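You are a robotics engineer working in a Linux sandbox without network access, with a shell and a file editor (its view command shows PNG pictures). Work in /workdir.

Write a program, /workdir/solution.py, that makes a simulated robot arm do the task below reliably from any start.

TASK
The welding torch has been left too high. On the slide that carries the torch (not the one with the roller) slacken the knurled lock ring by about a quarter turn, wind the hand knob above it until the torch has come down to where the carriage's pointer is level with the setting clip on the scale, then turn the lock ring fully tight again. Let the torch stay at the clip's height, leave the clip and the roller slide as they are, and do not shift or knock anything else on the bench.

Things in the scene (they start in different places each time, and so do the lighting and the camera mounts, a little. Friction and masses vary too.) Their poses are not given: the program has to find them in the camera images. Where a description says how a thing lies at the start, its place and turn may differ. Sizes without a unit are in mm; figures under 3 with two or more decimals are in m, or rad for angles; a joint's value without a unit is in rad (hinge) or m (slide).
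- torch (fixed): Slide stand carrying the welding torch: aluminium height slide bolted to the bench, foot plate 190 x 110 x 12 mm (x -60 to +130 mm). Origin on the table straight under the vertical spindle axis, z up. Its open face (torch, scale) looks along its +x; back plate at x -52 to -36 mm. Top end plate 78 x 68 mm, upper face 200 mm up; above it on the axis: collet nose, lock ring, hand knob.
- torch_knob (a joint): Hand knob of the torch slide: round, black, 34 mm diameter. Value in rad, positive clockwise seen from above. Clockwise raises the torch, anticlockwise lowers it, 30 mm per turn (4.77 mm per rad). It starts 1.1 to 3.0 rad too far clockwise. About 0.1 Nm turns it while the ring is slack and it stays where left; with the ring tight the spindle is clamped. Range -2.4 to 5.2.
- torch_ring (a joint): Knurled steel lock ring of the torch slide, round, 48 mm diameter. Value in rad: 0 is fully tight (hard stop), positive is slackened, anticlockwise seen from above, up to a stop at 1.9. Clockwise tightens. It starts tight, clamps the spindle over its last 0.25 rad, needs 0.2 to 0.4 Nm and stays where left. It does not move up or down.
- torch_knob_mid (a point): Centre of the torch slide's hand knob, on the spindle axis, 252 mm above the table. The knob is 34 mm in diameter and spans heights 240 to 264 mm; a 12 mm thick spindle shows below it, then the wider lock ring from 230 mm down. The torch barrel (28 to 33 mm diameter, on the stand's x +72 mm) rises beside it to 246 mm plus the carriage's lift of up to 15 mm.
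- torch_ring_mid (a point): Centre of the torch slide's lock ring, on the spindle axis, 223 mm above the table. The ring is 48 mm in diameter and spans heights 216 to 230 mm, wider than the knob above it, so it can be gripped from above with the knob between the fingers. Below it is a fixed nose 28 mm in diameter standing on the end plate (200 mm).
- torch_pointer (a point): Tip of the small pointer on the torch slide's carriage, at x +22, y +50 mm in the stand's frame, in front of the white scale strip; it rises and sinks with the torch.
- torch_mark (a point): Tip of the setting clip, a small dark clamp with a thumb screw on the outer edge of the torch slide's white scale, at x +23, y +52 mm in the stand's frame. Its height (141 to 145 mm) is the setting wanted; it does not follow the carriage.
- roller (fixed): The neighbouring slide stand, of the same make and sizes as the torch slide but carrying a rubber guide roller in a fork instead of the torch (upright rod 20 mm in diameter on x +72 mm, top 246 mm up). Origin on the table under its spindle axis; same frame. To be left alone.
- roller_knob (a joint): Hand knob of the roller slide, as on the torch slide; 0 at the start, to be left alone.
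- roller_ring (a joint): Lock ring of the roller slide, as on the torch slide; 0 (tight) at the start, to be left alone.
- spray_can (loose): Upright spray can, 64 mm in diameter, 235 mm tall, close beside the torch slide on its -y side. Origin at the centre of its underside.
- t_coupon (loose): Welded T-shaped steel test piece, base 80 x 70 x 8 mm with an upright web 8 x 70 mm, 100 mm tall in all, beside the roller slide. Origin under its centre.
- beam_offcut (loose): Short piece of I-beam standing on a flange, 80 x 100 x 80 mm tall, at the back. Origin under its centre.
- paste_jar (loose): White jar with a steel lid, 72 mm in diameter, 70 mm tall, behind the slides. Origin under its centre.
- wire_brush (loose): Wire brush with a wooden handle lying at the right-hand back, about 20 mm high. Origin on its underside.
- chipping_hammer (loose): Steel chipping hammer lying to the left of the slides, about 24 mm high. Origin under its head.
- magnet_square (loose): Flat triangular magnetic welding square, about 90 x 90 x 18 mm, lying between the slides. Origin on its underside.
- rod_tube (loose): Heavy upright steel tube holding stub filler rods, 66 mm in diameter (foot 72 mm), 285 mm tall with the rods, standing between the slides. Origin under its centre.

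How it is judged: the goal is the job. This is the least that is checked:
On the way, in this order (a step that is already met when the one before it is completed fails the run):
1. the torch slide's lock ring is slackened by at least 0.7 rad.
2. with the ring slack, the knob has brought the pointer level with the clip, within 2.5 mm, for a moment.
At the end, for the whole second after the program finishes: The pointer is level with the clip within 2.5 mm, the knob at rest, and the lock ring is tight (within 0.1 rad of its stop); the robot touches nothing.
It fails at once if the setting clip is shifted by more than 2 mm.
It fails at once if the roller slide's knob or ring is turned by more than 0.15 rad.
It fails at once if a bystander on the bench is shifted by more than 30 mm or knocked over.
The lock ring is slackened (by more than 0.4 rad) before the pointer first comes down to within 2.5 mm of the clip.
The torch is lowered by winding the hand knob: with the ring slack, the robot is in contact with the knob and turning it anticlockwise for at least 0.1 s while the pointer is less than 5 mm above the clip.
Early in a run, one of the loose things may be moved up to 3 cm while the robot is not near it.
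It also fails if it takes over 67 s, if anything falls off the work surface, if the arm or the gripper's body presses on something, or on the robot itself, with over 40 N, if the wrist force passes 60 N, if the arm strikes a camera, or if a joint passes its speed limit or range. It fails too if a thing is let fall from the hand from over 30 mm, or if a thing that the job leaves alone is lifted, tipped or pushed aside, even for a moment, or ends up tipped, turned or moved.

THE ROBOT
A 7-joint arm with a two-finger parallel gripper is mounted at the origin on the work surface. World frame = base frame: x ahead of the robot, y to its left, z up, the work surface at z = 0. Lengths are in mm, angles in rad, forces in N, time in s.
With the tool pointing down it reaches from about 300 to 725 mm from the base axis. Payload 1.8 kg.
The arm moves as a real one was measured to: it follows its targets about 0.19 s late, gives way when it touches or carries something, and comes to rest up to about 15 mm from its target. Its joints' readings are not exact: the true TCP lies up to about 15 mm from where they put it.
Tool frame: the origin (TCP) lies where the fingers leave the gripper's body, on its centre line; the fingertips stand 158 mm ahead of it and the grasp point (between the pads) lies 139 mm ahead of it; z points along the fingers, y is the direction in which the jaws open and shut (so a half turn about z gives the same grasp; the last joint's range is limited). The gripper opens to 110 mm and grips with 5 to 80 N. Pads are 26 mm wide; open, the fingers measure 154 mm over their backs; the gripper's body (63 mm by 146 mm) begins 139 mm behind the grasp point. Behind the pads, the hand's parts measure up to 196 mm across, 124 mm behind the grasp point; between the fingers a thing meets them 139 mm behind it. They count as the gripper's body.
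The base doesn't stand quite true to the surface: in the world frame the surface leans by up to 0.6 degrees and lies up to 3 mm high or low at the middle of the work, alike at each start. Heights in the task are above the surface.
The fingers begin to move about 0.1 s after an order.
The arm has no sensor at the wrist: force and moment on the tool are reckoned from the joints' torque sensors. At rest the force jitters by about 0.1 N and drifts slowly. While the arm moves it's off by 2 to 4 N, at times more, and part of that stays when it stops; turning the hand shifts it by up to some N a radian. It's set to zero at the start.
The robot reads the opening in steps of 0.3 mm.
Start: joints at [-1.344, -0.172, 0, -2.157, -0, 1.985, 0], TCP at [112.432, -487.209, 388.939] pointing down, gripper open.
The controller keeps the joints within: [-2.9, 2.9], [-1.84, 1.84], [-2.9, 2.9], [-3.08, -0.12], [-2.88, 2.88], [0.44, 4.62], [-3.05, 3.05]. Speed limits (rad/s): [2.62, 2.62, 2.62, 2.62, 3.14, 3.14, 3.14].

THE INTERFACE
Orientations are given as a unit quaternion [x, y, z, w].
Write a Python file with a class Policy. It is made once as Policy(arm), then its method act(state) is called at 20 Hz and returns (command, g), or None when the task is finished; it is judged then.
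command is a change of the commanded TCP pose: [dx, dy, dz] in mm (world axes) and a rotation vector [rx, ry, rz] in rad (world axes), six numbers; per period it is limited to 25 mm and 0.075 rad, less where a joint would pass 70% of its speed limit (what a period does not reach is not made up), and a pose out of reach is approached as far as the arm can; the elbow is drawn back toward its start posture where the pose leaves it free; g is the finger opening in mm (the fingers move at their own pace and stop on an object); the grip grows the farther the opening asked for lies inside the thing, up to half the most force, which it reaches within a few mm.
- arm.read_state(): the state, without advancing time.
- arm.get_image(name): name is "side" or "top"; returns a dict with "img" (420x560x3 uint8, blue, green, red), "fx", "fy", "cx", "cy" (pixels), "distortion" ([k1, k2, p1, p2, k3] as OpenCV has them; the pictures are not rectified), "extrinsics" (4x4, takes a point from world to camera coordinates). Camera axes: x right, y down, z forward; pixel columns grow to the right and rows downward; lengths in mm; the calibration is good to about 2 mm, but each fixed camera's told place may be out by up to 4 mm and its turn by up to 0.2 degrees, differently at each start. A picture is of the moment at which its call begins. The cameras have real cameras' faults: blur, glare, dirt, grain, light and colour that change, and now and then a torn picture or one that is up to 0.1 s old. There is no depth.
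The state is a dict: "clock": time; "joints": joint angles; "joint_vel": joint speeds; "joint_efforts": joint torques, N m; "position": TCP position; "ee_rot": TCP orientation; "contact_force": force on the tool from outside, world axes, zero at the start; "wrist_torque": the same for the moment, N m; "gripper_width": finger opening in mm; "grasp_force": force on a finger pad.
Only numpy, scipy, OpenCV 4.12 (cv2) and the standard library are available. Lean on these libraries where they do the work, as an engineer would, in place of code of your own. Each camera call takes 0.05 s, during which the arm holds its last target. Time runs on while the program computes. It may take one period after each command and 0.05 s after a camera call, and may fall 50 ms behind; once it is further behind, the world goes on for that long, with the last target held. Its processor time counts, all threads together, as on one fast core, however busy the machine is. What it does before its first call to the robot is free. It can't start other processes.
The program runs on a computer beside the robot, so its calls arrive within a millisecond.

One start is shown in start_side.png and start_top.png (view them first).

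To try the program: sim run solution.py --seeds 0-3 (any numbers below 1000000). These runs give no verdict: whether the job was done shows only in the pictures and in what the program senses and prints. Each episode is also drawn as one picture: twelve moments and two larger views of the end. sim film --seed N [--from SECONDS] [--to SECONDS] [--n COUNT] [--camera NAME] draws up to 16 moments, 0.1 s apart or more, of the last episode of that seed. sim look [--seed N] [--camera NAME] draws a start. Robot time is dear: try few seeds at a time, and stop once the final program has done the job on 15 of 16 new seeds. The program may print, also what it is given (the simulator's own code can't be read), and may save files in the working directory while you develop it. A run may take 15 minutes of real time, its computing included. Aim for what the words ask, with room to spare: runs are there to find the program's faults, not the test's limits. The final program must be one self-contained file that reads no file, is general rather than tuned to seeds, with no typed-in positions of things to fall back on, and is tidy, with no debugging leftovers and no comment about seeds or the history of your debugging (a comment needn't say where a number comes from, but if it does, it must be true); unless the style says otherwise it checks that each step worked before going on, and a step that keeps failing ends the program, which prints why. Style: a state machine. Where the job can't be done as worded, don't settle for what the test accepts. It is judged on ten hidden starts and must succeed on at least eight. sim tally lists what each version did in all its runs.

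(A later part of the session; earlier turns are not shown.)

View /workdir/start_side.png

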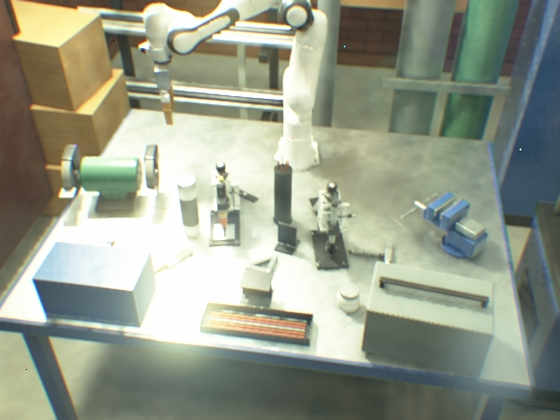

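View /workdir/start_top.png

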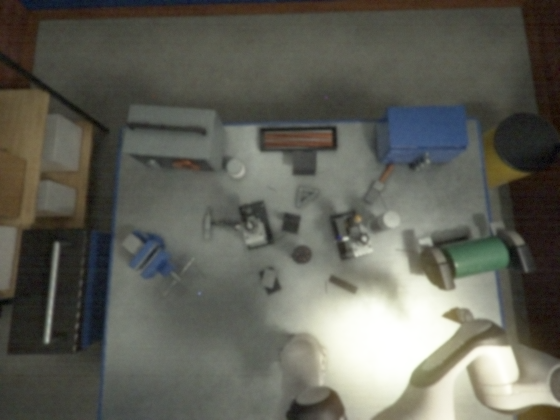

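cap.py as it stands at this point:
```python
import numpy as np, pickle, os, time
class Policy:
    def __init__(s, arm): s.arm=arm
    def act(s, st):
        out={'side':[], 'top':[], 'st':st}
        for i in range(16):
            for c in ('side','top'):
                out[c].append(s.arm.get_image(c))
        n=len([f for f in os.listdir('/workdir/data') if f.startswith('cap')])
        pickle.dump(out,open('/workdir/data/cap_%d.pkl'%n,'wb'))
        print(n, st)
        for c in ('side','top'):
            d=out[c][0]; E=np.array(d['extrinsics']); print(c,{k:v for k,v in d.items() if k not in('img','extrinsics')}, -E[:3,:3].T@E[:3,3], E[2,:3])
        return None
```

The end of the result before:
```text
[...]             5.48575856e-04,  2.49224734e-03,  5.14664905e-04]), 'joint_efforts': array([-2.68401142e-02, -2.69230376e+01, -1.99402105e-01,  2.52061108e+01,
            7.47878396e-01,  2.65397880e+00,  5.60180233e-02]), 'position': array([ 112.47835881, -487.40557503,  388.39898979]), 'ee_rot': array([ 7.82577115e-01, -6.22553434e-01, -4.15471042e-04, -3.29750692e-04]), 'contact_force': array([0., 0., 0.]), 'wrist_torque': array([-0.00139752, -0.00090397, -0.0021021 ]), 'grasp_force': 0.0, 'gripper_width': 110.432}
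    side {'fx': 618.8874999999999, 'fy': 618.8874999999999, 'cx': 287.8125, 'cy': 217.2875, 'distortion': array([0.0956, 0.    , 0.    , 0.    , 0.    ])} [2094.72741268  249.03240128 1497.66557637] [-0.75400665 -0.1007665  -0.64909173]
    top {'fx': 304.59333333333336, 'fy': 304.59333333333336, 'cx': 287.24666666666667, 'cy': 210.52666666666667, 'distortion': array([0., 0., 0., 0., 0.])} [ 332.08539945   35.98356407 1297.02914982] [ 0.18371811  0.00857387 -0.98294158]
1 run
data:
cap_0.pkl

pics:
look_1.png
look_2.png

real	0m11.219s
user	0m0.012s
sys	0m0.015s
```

```bash
cd /workdir; sed -i 's/        print(n, st)/        print(n)/' cap.py; sed -i "s#n=len.*#n=int(time.time()*1000)%100000000#" cap.py;  for s in 1 2 3 4 5 6 7 8 9 10 11; do sim run cap.py --seeds $s | grep -v peaks; f=$(ls -t data/cap_* | head -1); mv $f data/s_$s.pkl; done; mv data/cap_0.pkl data/s_0.pkl; ls data pics; sim tally
```

```text
seed 1: ran (2.9 s)
  printed:
    12961061
    side {'fx': 618.8874999999999, 'fy': 618.8874999999999, 'cx': 287.8125, 'cy': 217.2875, 'distortion': array([0.0956, 0.    , 0.    , 0.    , 0.    ])} [2111.14430819  246.70764383 1493.21024347] [-0.76444912 -0.09600167 -0.63749606]
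    top {'fx': 304.59333333333336, 'fy': 304.59333333333336, 'cx': 287.24666666666667, 'cy': 210.52666666666667, 'distortion': array([0., 0., 0., 0., 0.])} [ 333.89813416   56.02514964 1280.64904143] [ 0.18910156 -0.01796932 -0.98179311]
1 run
seed 2: ran (2.9 s)
  printed:
    12971181
    side {'fx': 618.8874999999999, 'fy': 618.8874999999999, 'cx': 287.8125, 'cy': 217.2875, 'distortion': array([0.0956, 0.    , 0.    , 0.    , 0.    ])} [2095.59984455  256.32833562 1501.06886593] [-0.7571189  -0.09401961 -0.64647605]
    top {'fx': 304.59333333333336, 'fy': 304.59333333333336, 'cx': 287.24666666666667, 'cy': 210.52666666666667, 'distortion': array([0., 0., 0., 0., 0.])} [ 329.96244177   28.33090802 1279.46252847] [ 0.18278992  0.03742017 -0.9824396 ]
1 run
seed 3: ran (2.9 s)
  printed:
    12981147
    side {'fx': 618.8874999999999, 'fy': 618.8874999999999, 'cx': 287.8125, 'cy': 217.2875, 'distortion': array([0.0956, 0.    , 0.    , 0.    , 0.    ])} [2111.43708269  257.0650276  1491.10756099] [-0.75834845 -0.08954739 -0.64566934]
    top {'fx': 304.59333333333336, 'fy': 304.59333333333336, 'cx': 287.24666666666667, 'cy': 210.52666666666667, 'distortion': array([0., 0., 0., 0., 0.])} [ 359.63853781   23.15771739 1311.75218955] [ 0.14272364  0.01671234 -0.98962147]
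1 run
seed 4: ran (2.9 s)
  printed:
    12992164
    side {'fx': 618.8874999999999, 'fy': 618.8874999999999, 'cx': 287.8125, 'cy': 217.2875, 'distortion': array([0.0956, 0.    , 0.    , 0.    , 0.    ])} [2088.80245976  257.48481628 1493.05047537] [-0.74723409 -0.10370095 -0.65642008]
    top {'fx': 304.59333333333336, 'fy': 304.59333333333336, 'cx': 287.24666666666667, 'cy': 210.52666666666667, 'distortion': array([0., 0., 0., 0., 0.])} [ 348.96209545   28.2212483  1304.39008554] [ 0.18288803  0.00617376 -0.98311437]
1 run
seed 5: ran (2.9 s)
  printed:
    13002145
    side {'fx': 618.8874999999999, 'fy': 618.8874999999999, 'cx': 287.8125, 'cy': 217.2875, 'distortion': array([0.0956, 0.    , 0.    , 0.    , 0.    ])} [2101.37825446  246.29471326 1510.45757633] [-0.759726   -0.08987452 -0.64400231]
    top {'fx': 304.59333333333336, 'fy': 304.59333333333336, 'cx': 287.24666666666667, 'cy': 210.52666666666667, 'distortion': array([0., 0., 0., 0., 0.])} [ 336.77853876   36.21350261 1311.9334197 ] [ 1.73909537e-01  7.38451828e-04 -9.84761356e-01]
1 run
seed 6: ran (2.9 s)
  printed:
    13012198
    side {'fx': 618.8874999999999, 'fy': 618.8874999999999, 'cx': 287.8125, 'cy': 217.2875, 'distortion': array([0.0956, 0.    , 0.    , 0.    , 0.    ])} [2097.05879615  270.98715516 1482.80089237] [-0.75435099 -0.0963539  -0.64936162]
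    top {'fx': 304.59333333333336, 'fy': 304.59333333333336, 'cx': 287.24666666666667, 'cy': 210.52666666666667, 'distortion': array([0., 0., 0., 0., 0.])} [ 329.39007467   40.15283926 1277.58226097] [ 0.20250751 -0.00247782 -0.97927757]
1 run
seed 7: ran (2.9 s)
  printed:
    13022834
    side {'fx': 618.8874999999999, 'fy': 618.8874999999999, 'cx': 287.8125, 'cy': 217.2875, 'distortion': array([0.0956, 0.    , 0.    , 0.    , 0.    ])} [2088.57362443  242.66636664 1489.5362988 ] [-0.75397202 -0.09133517 -0.65052601]
    top {'fx': 304.59333333333336, 'fy': 304.59333333333336, 'cx': 287.24666666666667, 'cy': 210.52666666666667, 'distortion': array([0., 0., 0., 0., 0.])} [ 320.68253585   36.48609708 1287.87410537] [ 0.2004887   0.02430066 -0.97939459]
1 run
seed 8: ran (2.9 s)
  printed:
    13033416
    side {'fx': 618.8874999999999, 'fy': 618.8874999999999, 'cx': 287.8125, 'cy': 217.2875, 'distortion': array([0.0956, 0.    , 0.    , 0.    , 0.    ])} [2121.67914733  267.71509607 1490.33066232] [-0.75879768 -0.10269997 -0.64317866]
    top {'fx': 304.59333333333336, 'fy': 304.59333333333336, 'cx': 287.24666666666667, 'cy': 210.52666666666667, 'distortion': array([0., 0., 0., 0., 0.])} [ 333.26618209   50.74412343 1312.60973554] [ 1.81356544e-01 -1.39573341e-04 -9.83417401e-01]
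1 run
seed 9: ran (2.9 s)
  printed:
    13044337
    side {'fx': 618.8874999999999, 'fy': 618.8874999999999, 'cx': 287.8125, 'cy': 217.2875, 'distortion': array([0.0956, 0.    , 0.    , 0.    , 0.    ])} [2087.33361922  269.33574136 1496.76929526] [-0.75131622 -0.09843105 -0.65256054]
    top {'fx': 304.59333333333336, 'fy': 304.59333333333336, 'cx': 287.24666666666667, 'cy': 210.52666666666667, 'distortion': array([0., 0., 0., 0., 0.])} [ 346.35183158   29.64867209 1296.36569024] [ 0.18546638  0.0249233  -0.98233449]
1 run
seed 10: ran (2.9 s)
  printed:
    13055326
    side {'fx': 618.8874999999999, 'fy': 618.8874999999999, 'cx': 287.8125, 'cy': 217.2875, 'distortion': array([0.0956, 0.    , 0.    , 0.    , 0.    ])} [2105.58674642  270.63842516 1489.4216267 ] [-0.74997632 -0.11486056 -0.65141582]
    top {'fx': 304.59333333333336, 'fy': 304.59333333333336, 'cx': 287.24666666666667, 'cy': 210.52666666666667, 'distortion': array([0., 0., 0., 0., 0.])} [ 329.08138638   30.0192791  1300.87579492] [ 0.18880469  0.03619214 -0.9813475 ]
1 run
seed 11: ran (2.9 s)
  printed:
    13066048
    side {'fx': 618.8874999999999, 'fy': 618.8874999999999, 'cx': 287.8125, 'cy': 217.2875, 'distortion': array([0.0956, 0.    , 0.    , 0.    , 0.    ])} [2110.87707656  233.46912924 1500.87248275] [-0.75652654 -0.09947252 -0.64635348]
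    top {'fx': 304.59333333333336, 'fy': 304.59333333333336, 'cx': 287.24666666666667, 'cy': 210.52666666666667, 'distortion': array([0., 0., 0., 0., 0.])} [ 347.33980582   35.965153   1316.01016996] [ 0.15225442  0.02116147 -0.98811476]
1 run
data:
s_0.pkl
s_1.pkl
s_10.pkl
s_11.pkl
s_2.pkl
s_3.pkl
s_4.pkl
s_5.pkl
s_6.pkl
s_7.pkl
s_8.pkl
s_9.pkl

pics:
look_1.png
look_2.png
version 1, cap.py: 1 runs, on seeds 0; peak wrist force 0 N, highest fall 0 mm, largest shift of a thing to be left alone 0 mm
version 2, cap.py: 11 runs, on seeds 1-11; peak wrist force 0 N, highest fall 0 mm, largest shift of a thing to be left alone 0 mm
The program as it stands hasn't run.
```

```bash
cd /workdir; cat > dev.py <<'E'
import numpy as np, cv2, pickle
def load(s): return pickle.load(open(f'data/s_{s}.pkl','rb'))
def avg(fr): return np.mean([f['img'] for f in fr],0).astype(np.float32)
def proj(c,P):
    E=np.array(c['extrinsics']); P=np.asarray(P,float); q=P@E[:3,:3].T+E[:3,3]
    x=q[...,:2]/q[...,2:]; r2=(x**2).sum(-1,keepdims=True); x=x*(1+c['distortion'][0]*r2)
    return x*[c['fx'],c['fy']]+[c['cx'],c['cy']]
def grid(ims,n):
    while len(ims)%n: ims.append(np.zeros_like(ims[0]))
    return np.vstack([np.hstack(ims[i:i+n]) for i in range(0,len(ims),n)])
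E
python3 -c "
from dev import *
for part in range(2):
  ims=[];ts=[]
  for s in range(part*6,part*6+6):
    d=load(s); a=avg(d['side']); t=avg(d['top'])
    ims.append(cv2.resize(a[150:300,170:400],None,fx=4,fy=4,interpolation=cv2.INTER_CUBIC))
    ts.append(cv2.resize(t[160:310,190:420],None,fx=4,fy=4,interpolation=cv2.INTER_CUBIC))
  cv2.imwrite(f'a{part}.png',grid(ims,2));cv2.imwrite(f'b{part}.png',grid(ts,2))
"
```

View /workdir/a0.png

View /workdir/b0.png

View /workdir/a1.png

View /workdir/b1.png

```text
[ WARN:0@0.214] global loadsave.cpp:1063 imwrite_ Unsupported depth image for selected encoder is fallbacked to CV_8U.
```

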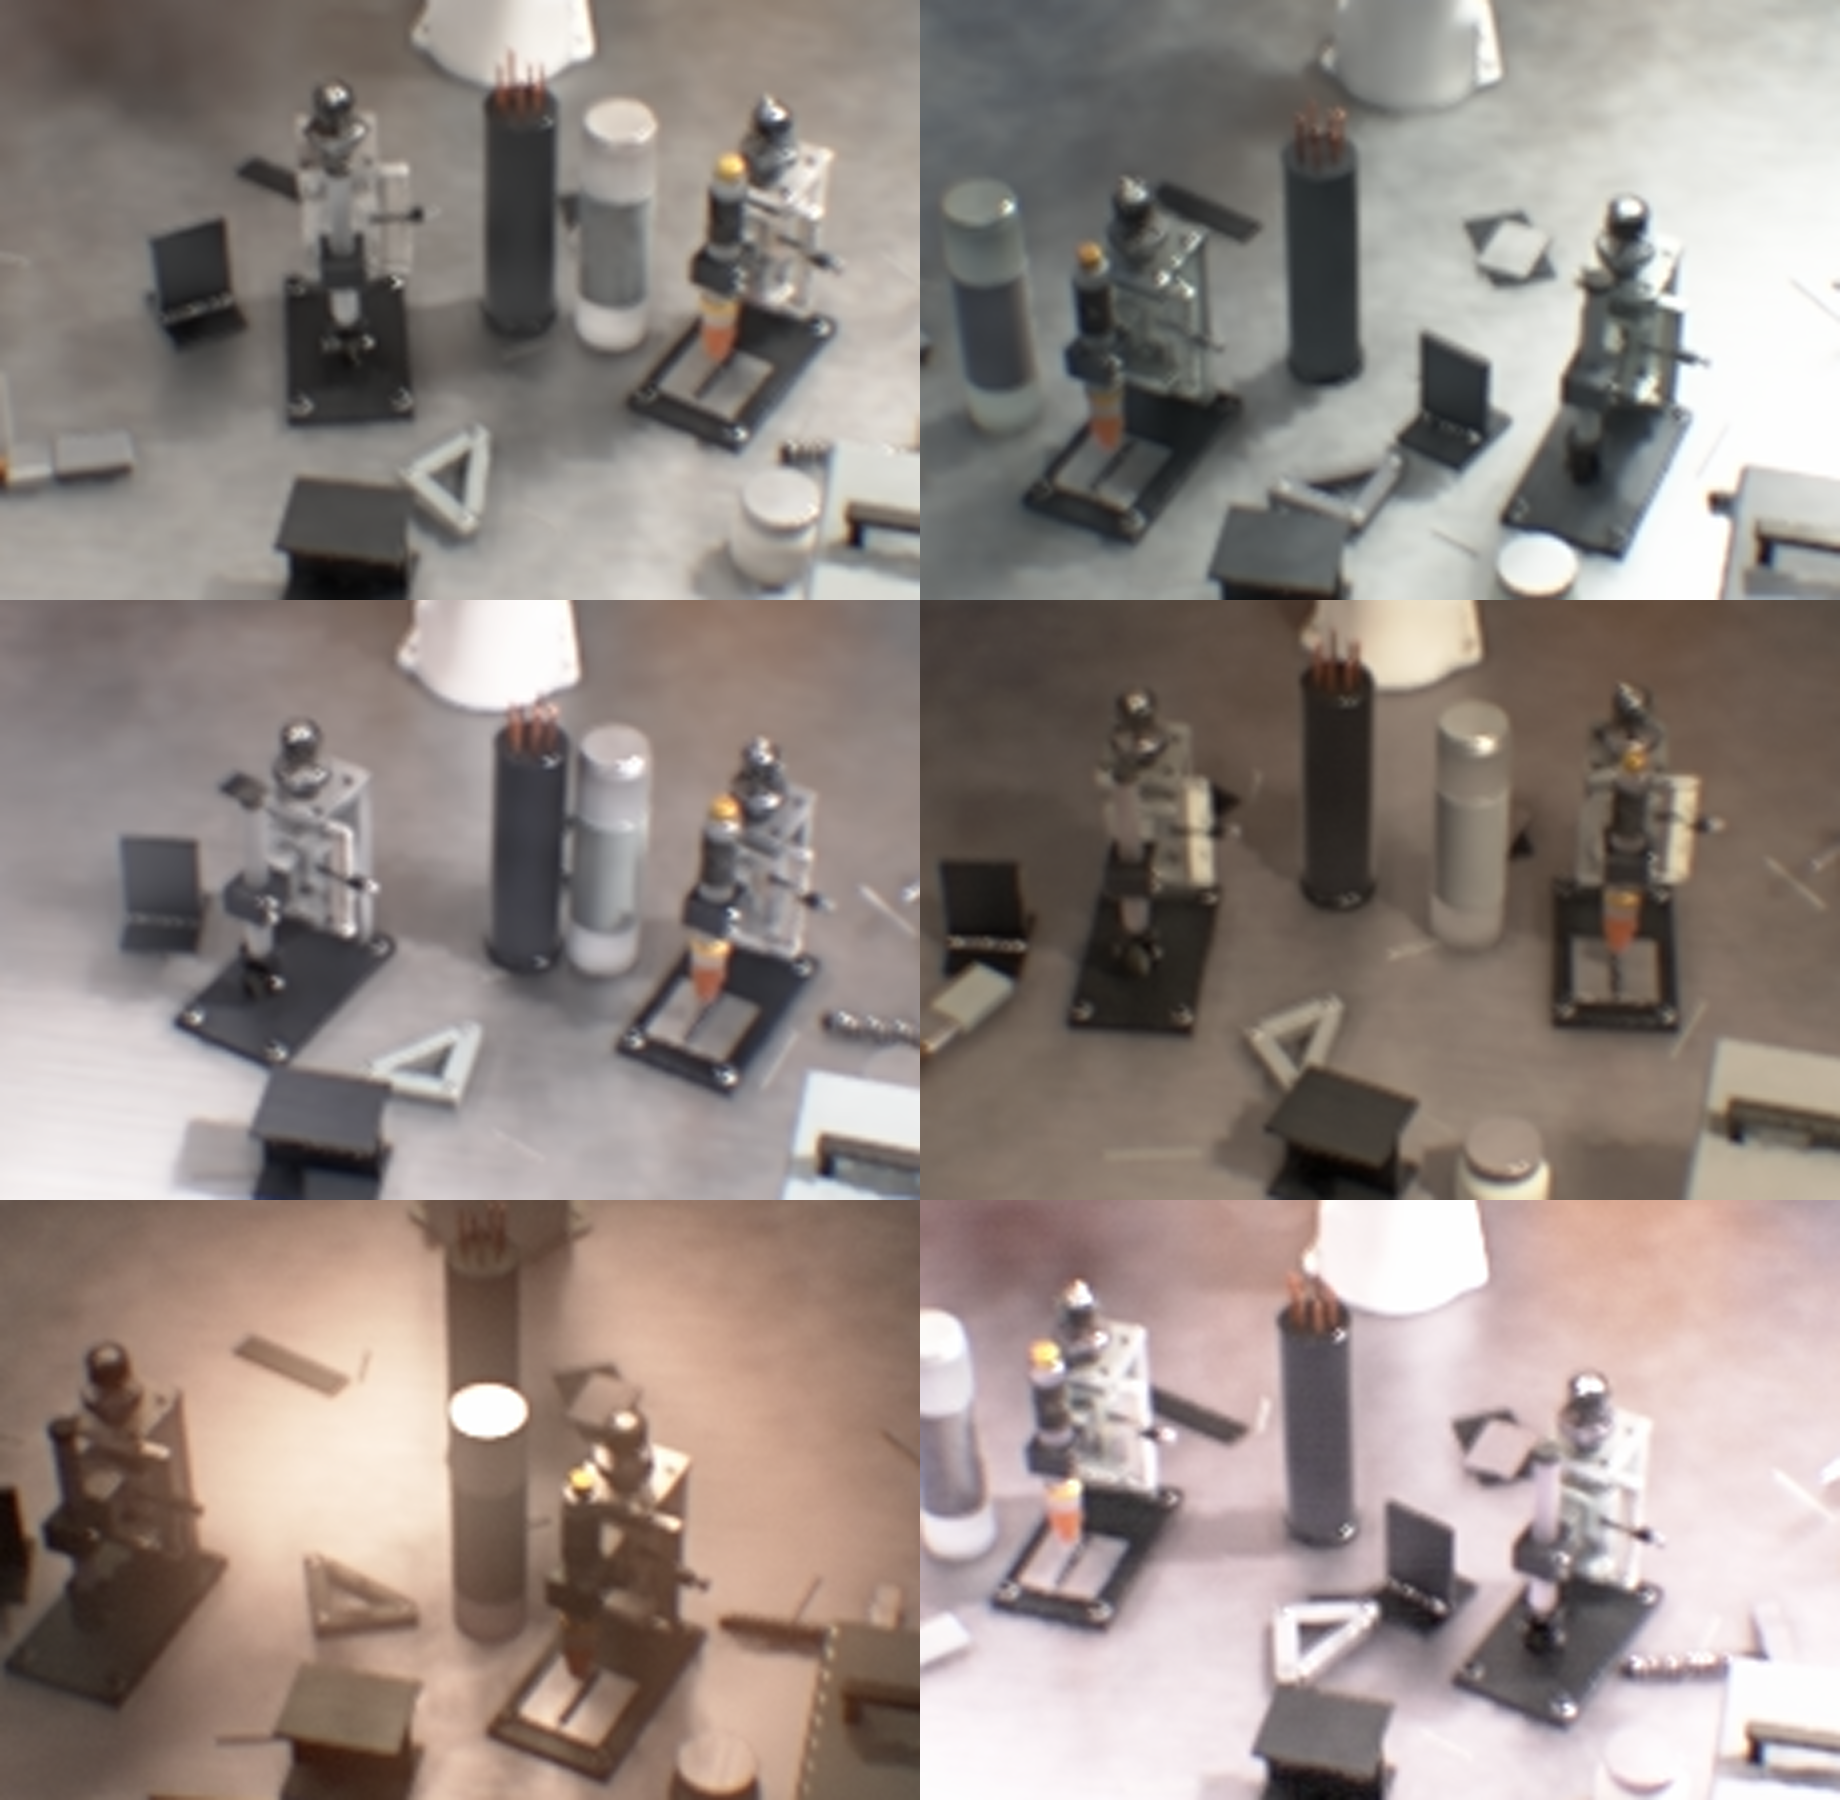

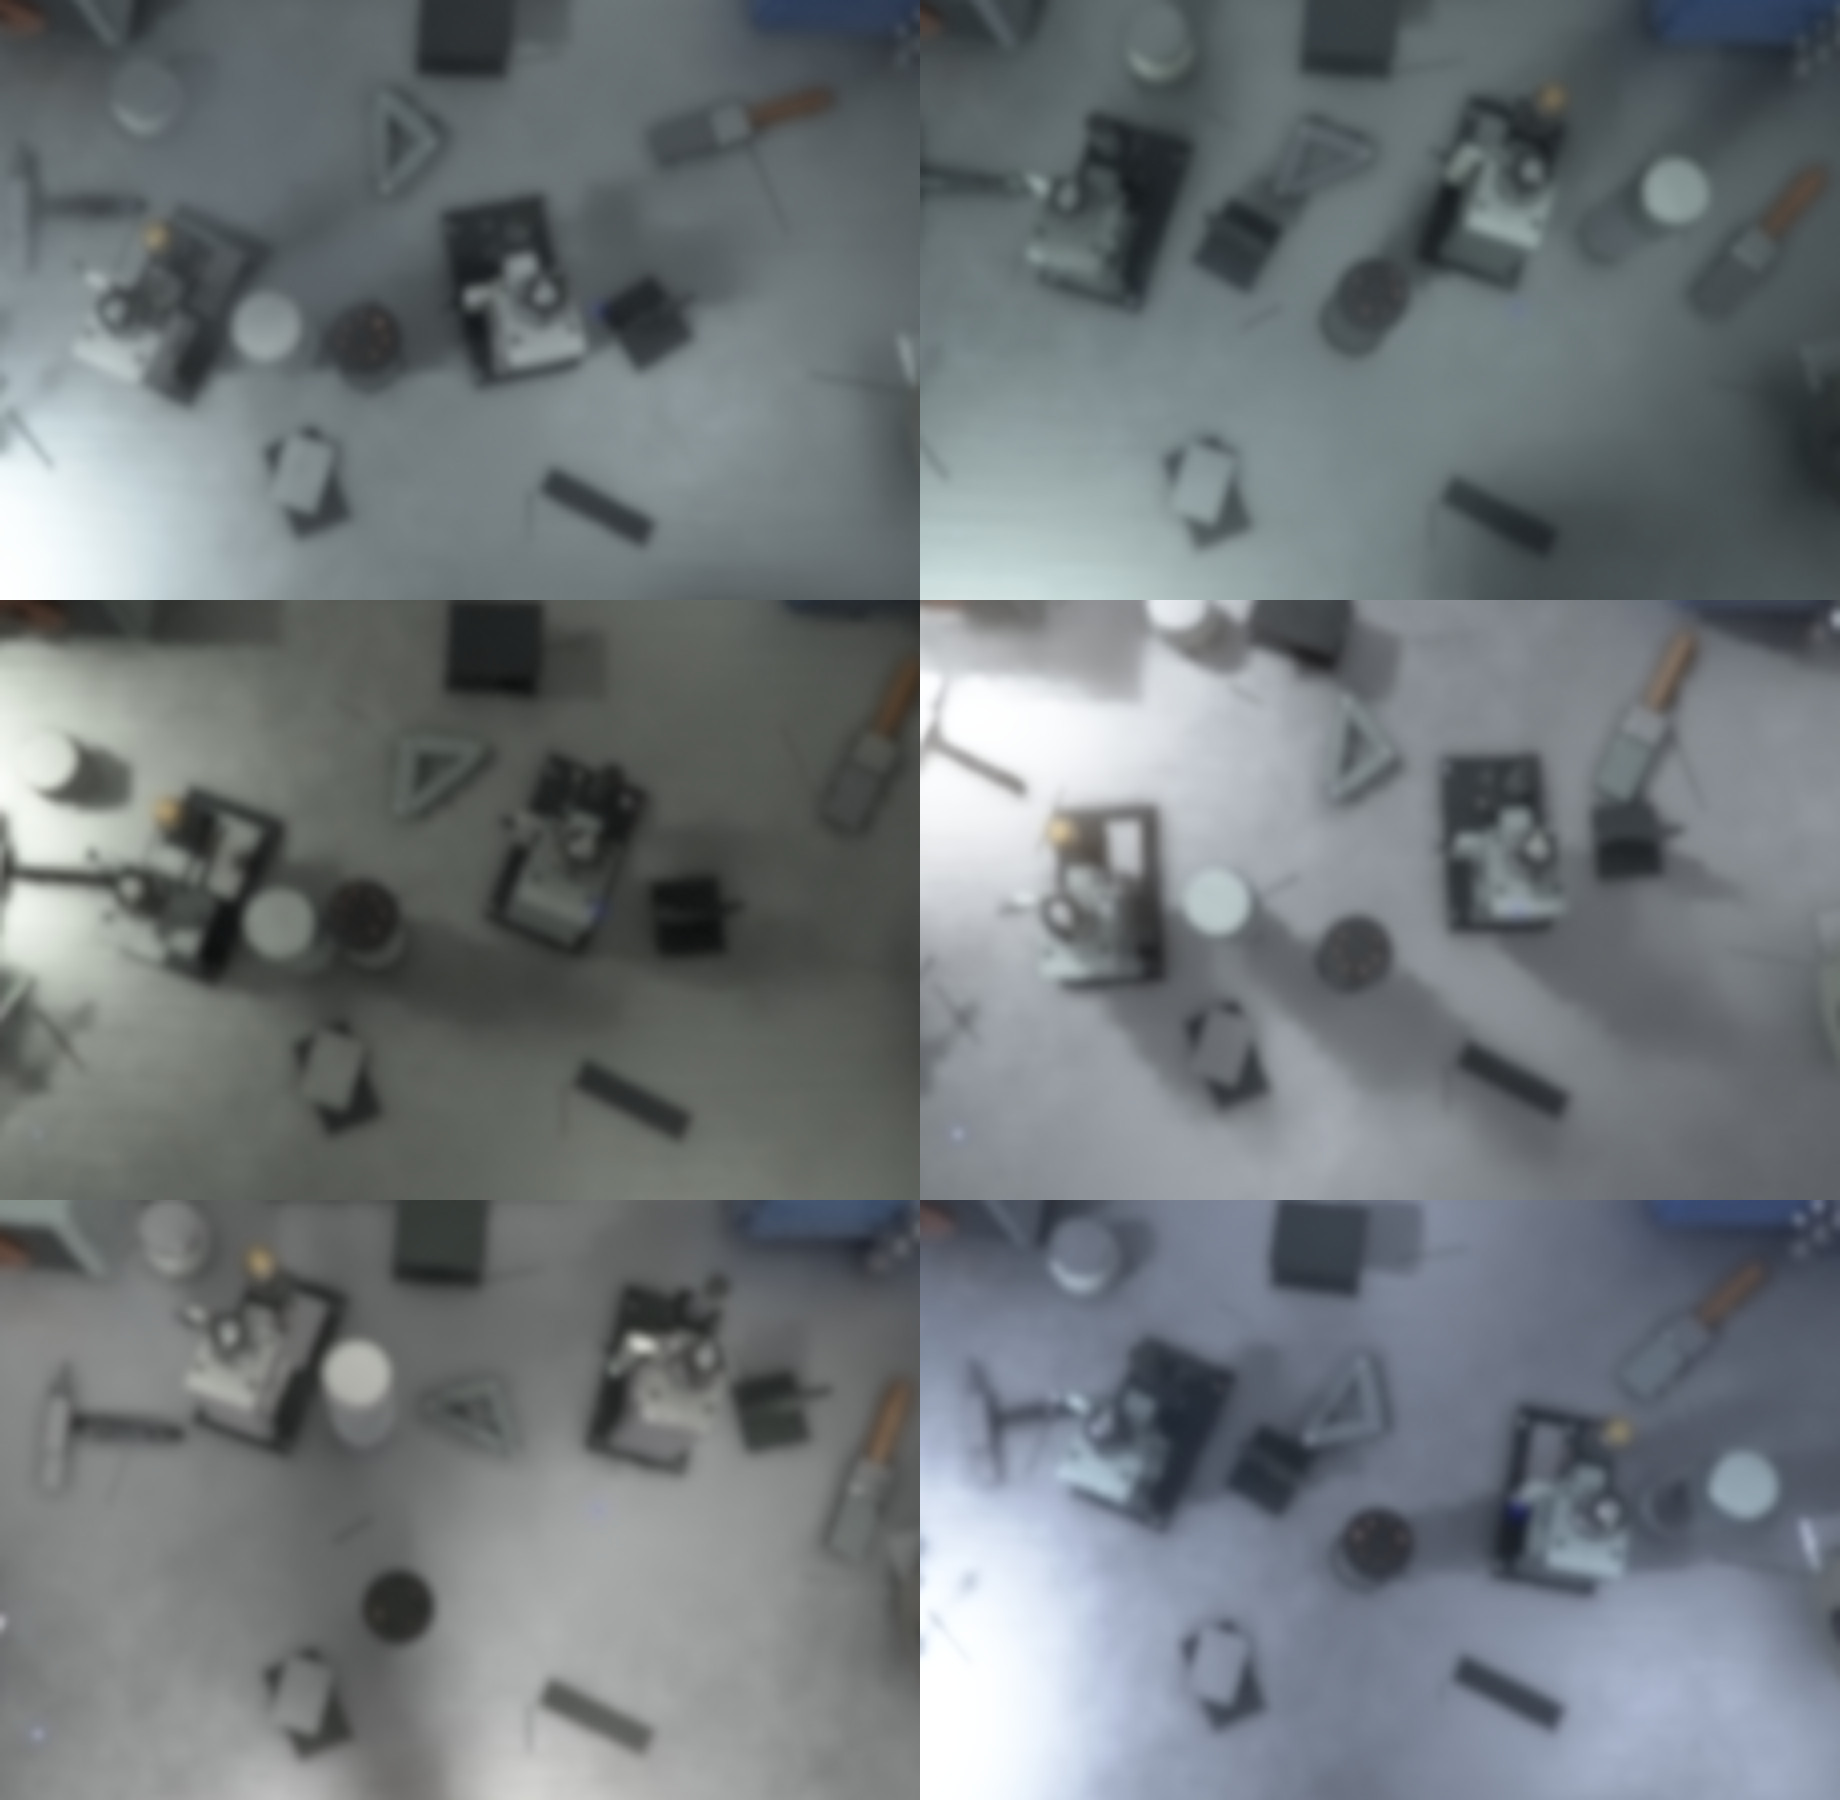

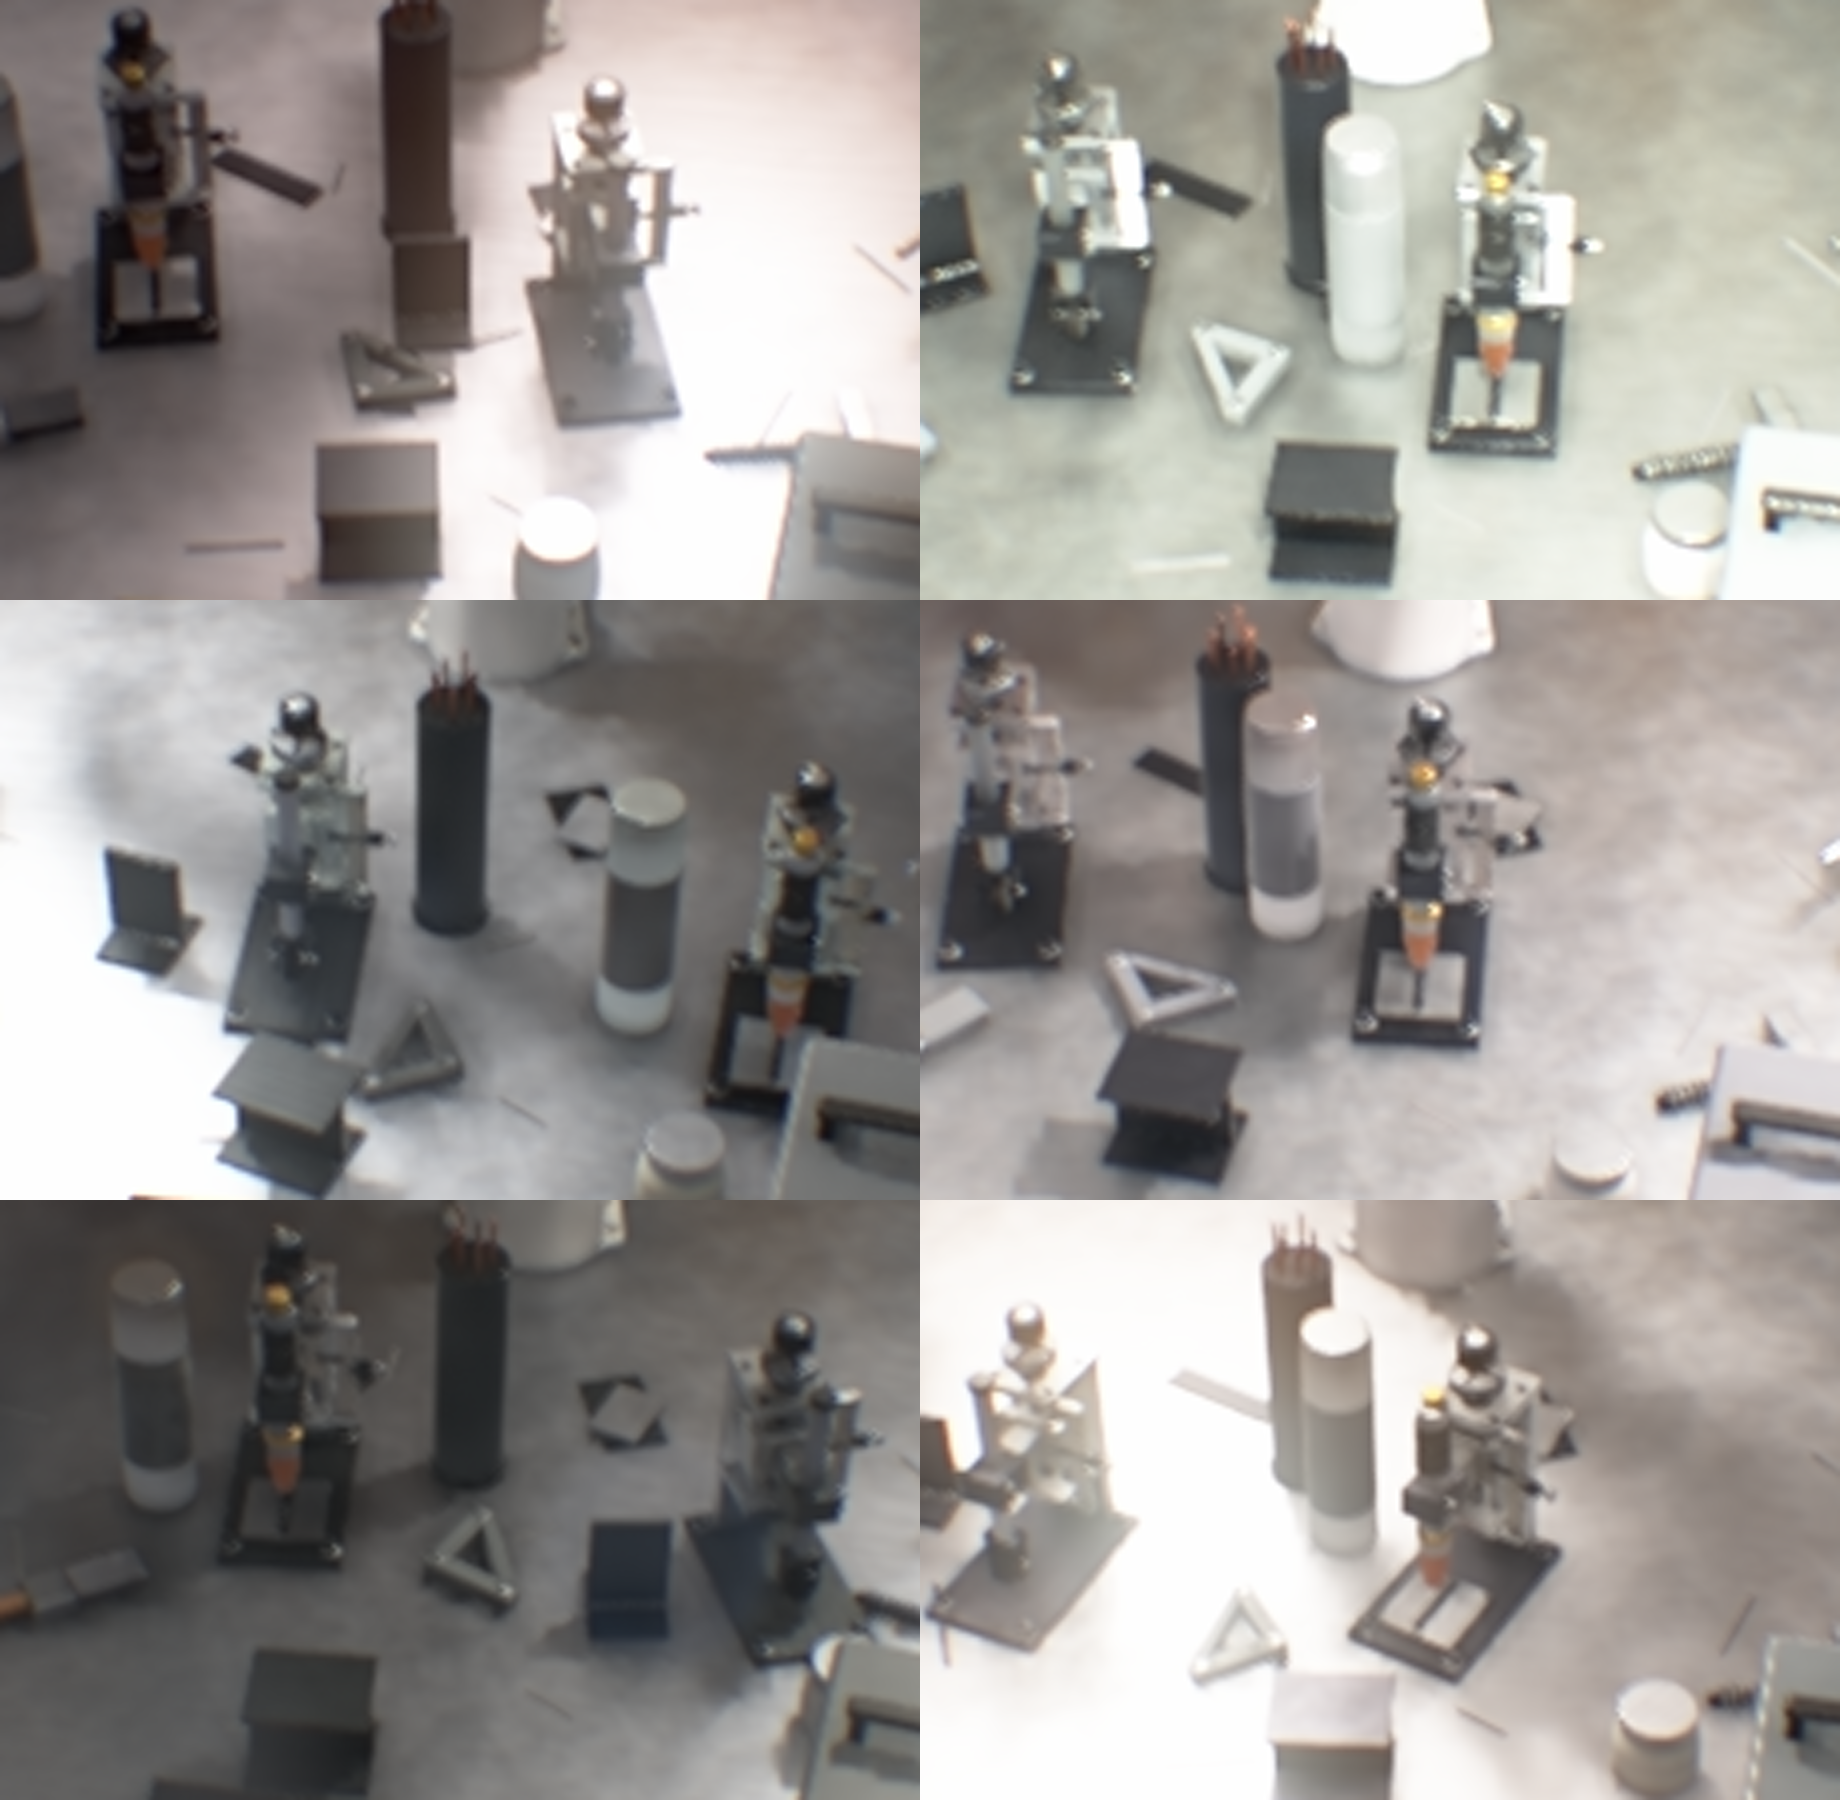

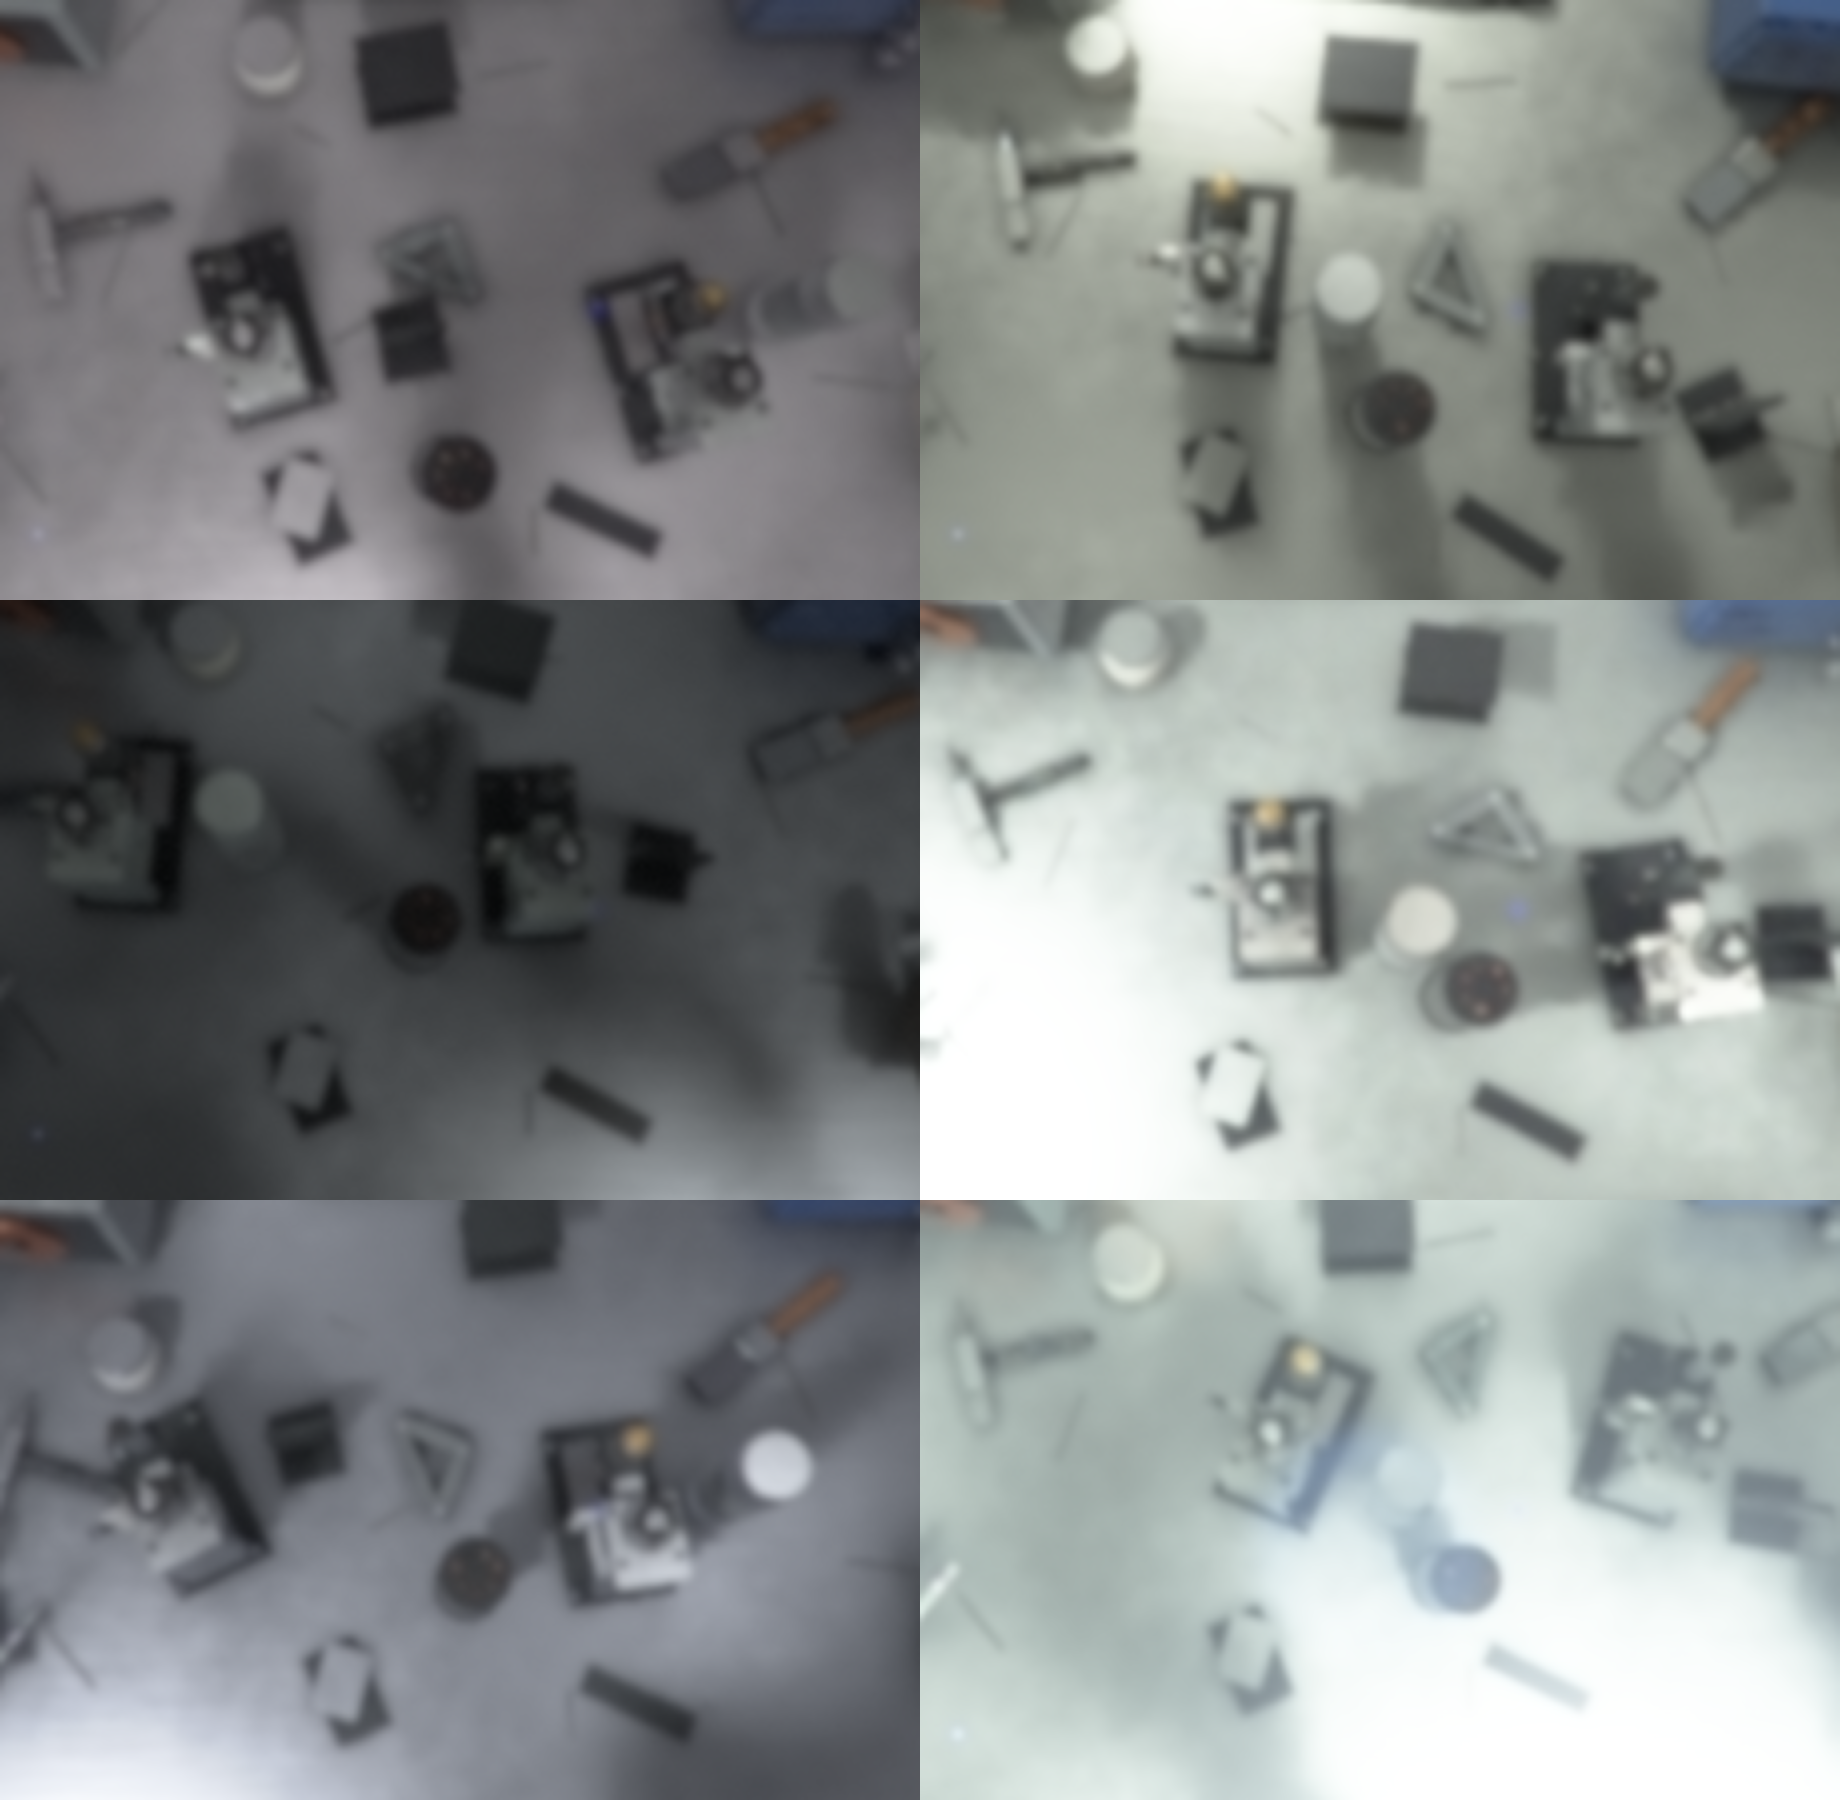

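```bash
cd /workdir; sim film --seed 3 --n 1; sim film --seed 3 --camera foo; sim look --seed 3 --camera foo; ls -la pics; python3 -c "
import cv2,glob
for f in glob.glob('pics/*'): print(f,cv2.imread(f).shape)"
```

```text
picture: /workdir/pics/part_0_3.png
total 956
drwxr-xr-x 2 agent agent   4096 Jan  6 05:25 .
drwxr-xr-x 4 agent agent   4096 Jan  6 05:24 ..
-rw-r--r-- 1 agent agent 287497 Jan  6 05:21 look_1.png
-rw-r--r-- 1 agent agent 282905 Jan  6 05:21 look_2.png
-rw-r--r-- 1 agent agent 392126 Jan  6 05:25 part_0_3.png
pics/part_0_3.png (450, 1200, 3)
pics/look_1.png (420, 560, 3)
pics/look_2.png (420, 560, 3)
refused: cameras: side, top
refused: cameras: side, top
```

View /workdir/pics/part_0_3.png

```bash
cd /workdir; python3 -c "
from dev import *
for s in (0,3,7):
  d=load(s)
  for c in ('side','top'):
    fr=[cv2.cvtColor(f['img'],6).astype(np.float32) for f in d[c]]
    m=np.median(fr,0); w=cv2.createHanningWindow((256,200),cv2.CV_32F)
    print(s,c,[tuple(np.round(cv2.phaseCorrelate(m[120:320,150:406].copy(),f[120:320,150:406].copy(),w)[0],2).tolist()) for f in fr])
    print([round(float(f[120:320,150:406].mean()),1) for f in fr]); print([round(float((f-m)[120:320,150:406].std()),1) for f in fr])
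    print(np.ptp([f['extrinsics'] for f in d[c]],axis=0).max())
"
```

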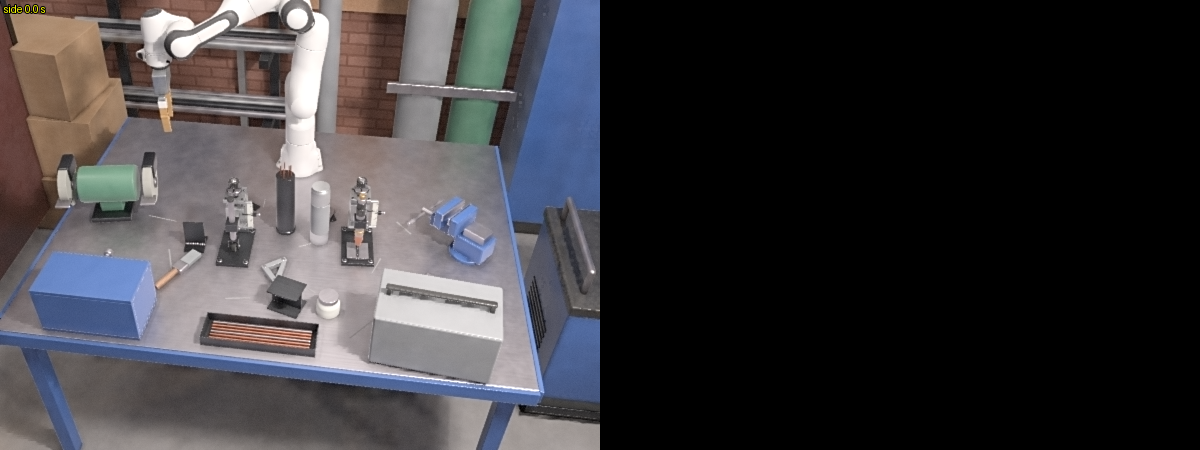

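```text
0 side [(-0.01, 0.0), (0.0, 0.01), (-0.01, -0.01), (-0.01, -0.01), (0.01, 0.01), (-0.0, 0.0), (-0.01, 0.01), (0.0, -0.0), (-0.0, -0.0), (-0.0, 0.01), (-0.02, -0.01), (-0.01, -0.01), (0.0, -0.02), (0.01, -0.0), (0.0, 0.0), (0.01, -0.01)]
[128.8, 128.8, 128.8, 128.8, 128.8, 128.8, 128.8, 128.8, 128.8, 128.8, 128.8, 128.8, 128.8, 128.8, 128.8, 128.8]
[0.5, 0.5, 0.5, 0.5, 0.5, 0.5, 0.5, 0.5, 0.5, 0.5, 0.5, 0.5, 0.5, 0.5, 0.5, 0.5]
0.0
0 top [(-0.03, -0.02), (0.01, 0.0), (-0.0, -0.01), (0.02, 0.01), (-0.01, -0.01), (0.0, -0.01), (0.02, 0.02), (0.01, 0.0), (0.02, 0.02), (0.0, -0.0), (0.0, 0.0), (0.02, -0.0), (0.02, -0.03), (0.01, -0.02), (0.01, 0.02), (-0.02, -0.01)]
[112.9, 112.9, 112.9, 112.9, 112.9, 112.9, 112.9, 112.9, 112.9, 112.9, 112.9, 112.9, 112.9, 112.9, 112.9, 112.9]
[1.0, 1.0, 1.0, 1.0, 1.0, 1.0, 1.0, 1.0, 1.0, 1.0, 1.0, 1.0, 1.0, 1.0, 1.0, 1.0]
0.0
3 side [(0.02, 0.02), (0.02, 0.02), (-0.0, 0.01), (0.02, -0.01), (0.01, -0.03), (-0.03, 0.0), (-0.02, 0.03), (-0.0, -0.0), (-0.01, -0.01), (0.03, -0.03), (-0.0, 0.01), (0.02, -0.01), (-0.03, 0.01), (0.02, 0.02), (0.03, -0.02), (-0.01, -0.01)]
[95.1, 95.0, 95.0, 95.0, 95.0, 95.2, 95.1, 95.0, 95.0, 95.0, 95.0, 95.0, 95.0, 95.0, 95.0, 95.0]
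[1.5, 1.5, 1.5, 1.5, 1.5, 1.5, 1.5, 1.5, 1.5, 1.5, 1.5, 1.5, 1.5, 1.5, 1.5, 1.5]
0.0
3 top [(0.01, 0.03), (0.01, -0.04), (-0.0, -0.02), (-0.04, 0.01), (0.02, 0.05), (0.02, 0.0), (0.01, 0.01), (-0.01, -0.01), (0.0, 0.01), (-0.01, 0.0), (0.0, -0.01), (0.0, 0.02), (0.01, -0.03), (0.0, -0.02), (-0.01, 0.0), (-0.01, -0.02)]
[138.6, 138.5, 138.6, 138.5, 138.6, 138.6, 138.5, 138.5, 138.6, 138.5, 138.5, 138.5, 138.5, 138.5, 138.6, 138.5]
[1.1, 1.1, 1.1, 1.1, 1.1, 1.1, 1.1, 1.1, 1.1, 1.1, 1.1, 1.1, 1.1, 1.1, 1.1, 1.1]
0.0
7 side [(0.0, -0.02), (-0.03, -0.01), (0.02, -0.0), (0.02, -0.0), (-0.01, -0.01), (-0.0, 0.01), (-0.0, -0.0), (0.01, -0.01), (0.01, 0.02), (0.01, 0.02), (-0.02, -0.0), (-0.02, 0.02), (0.01, -0.01), (0.01, 0.0), (-0.01, 0.02), (0.0, 0.01)]
[179.5, 176.8, 173.6, 173.9, 177.4, 179.7, 177.7, 174.6, 173.3, 176.2, 179.3, 178.5, 175.6, 173.3, 175.0, 178.6]
[2.8, 2.6, 3.1, 2.7, 3.0, 3.1, 2.4, 3.1, 2.9, 2.8, 3.2, 2.5, 2.9, 3.1, 2.7, 3.2]
0.0
7 top [(0.01, 0.03), (0.02, 0.02), (0.01, 0.01), (0.01, 0.03), (-0.01, -0.0), (0.02, 0.0), (0.0, -0.01), (-0.01, -0.03), (0.03, -0.05), (0.0, 0.01), (0.01, 0.01), (0.03, -0.01), (-0.04, -0.0), (0.01, 0.02), (0.0, -0.0), (-0.01, -0.01)]
[132.0, 132.0, 132.0, 132.0, 132.0, 132.0, 132.0, 132.0, 132.0, 132.0, 132.0, 132.0, 132.0, 132.0, 132.0, 132.0]
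[1.1, 1.1, 1.1, 1.1, 1.1, 1.1, 1.1, 1.1, 1.1, 1.1, 1.1, 1.1, 1.1, 1.1, 1.1, 1.1]
0.0
```

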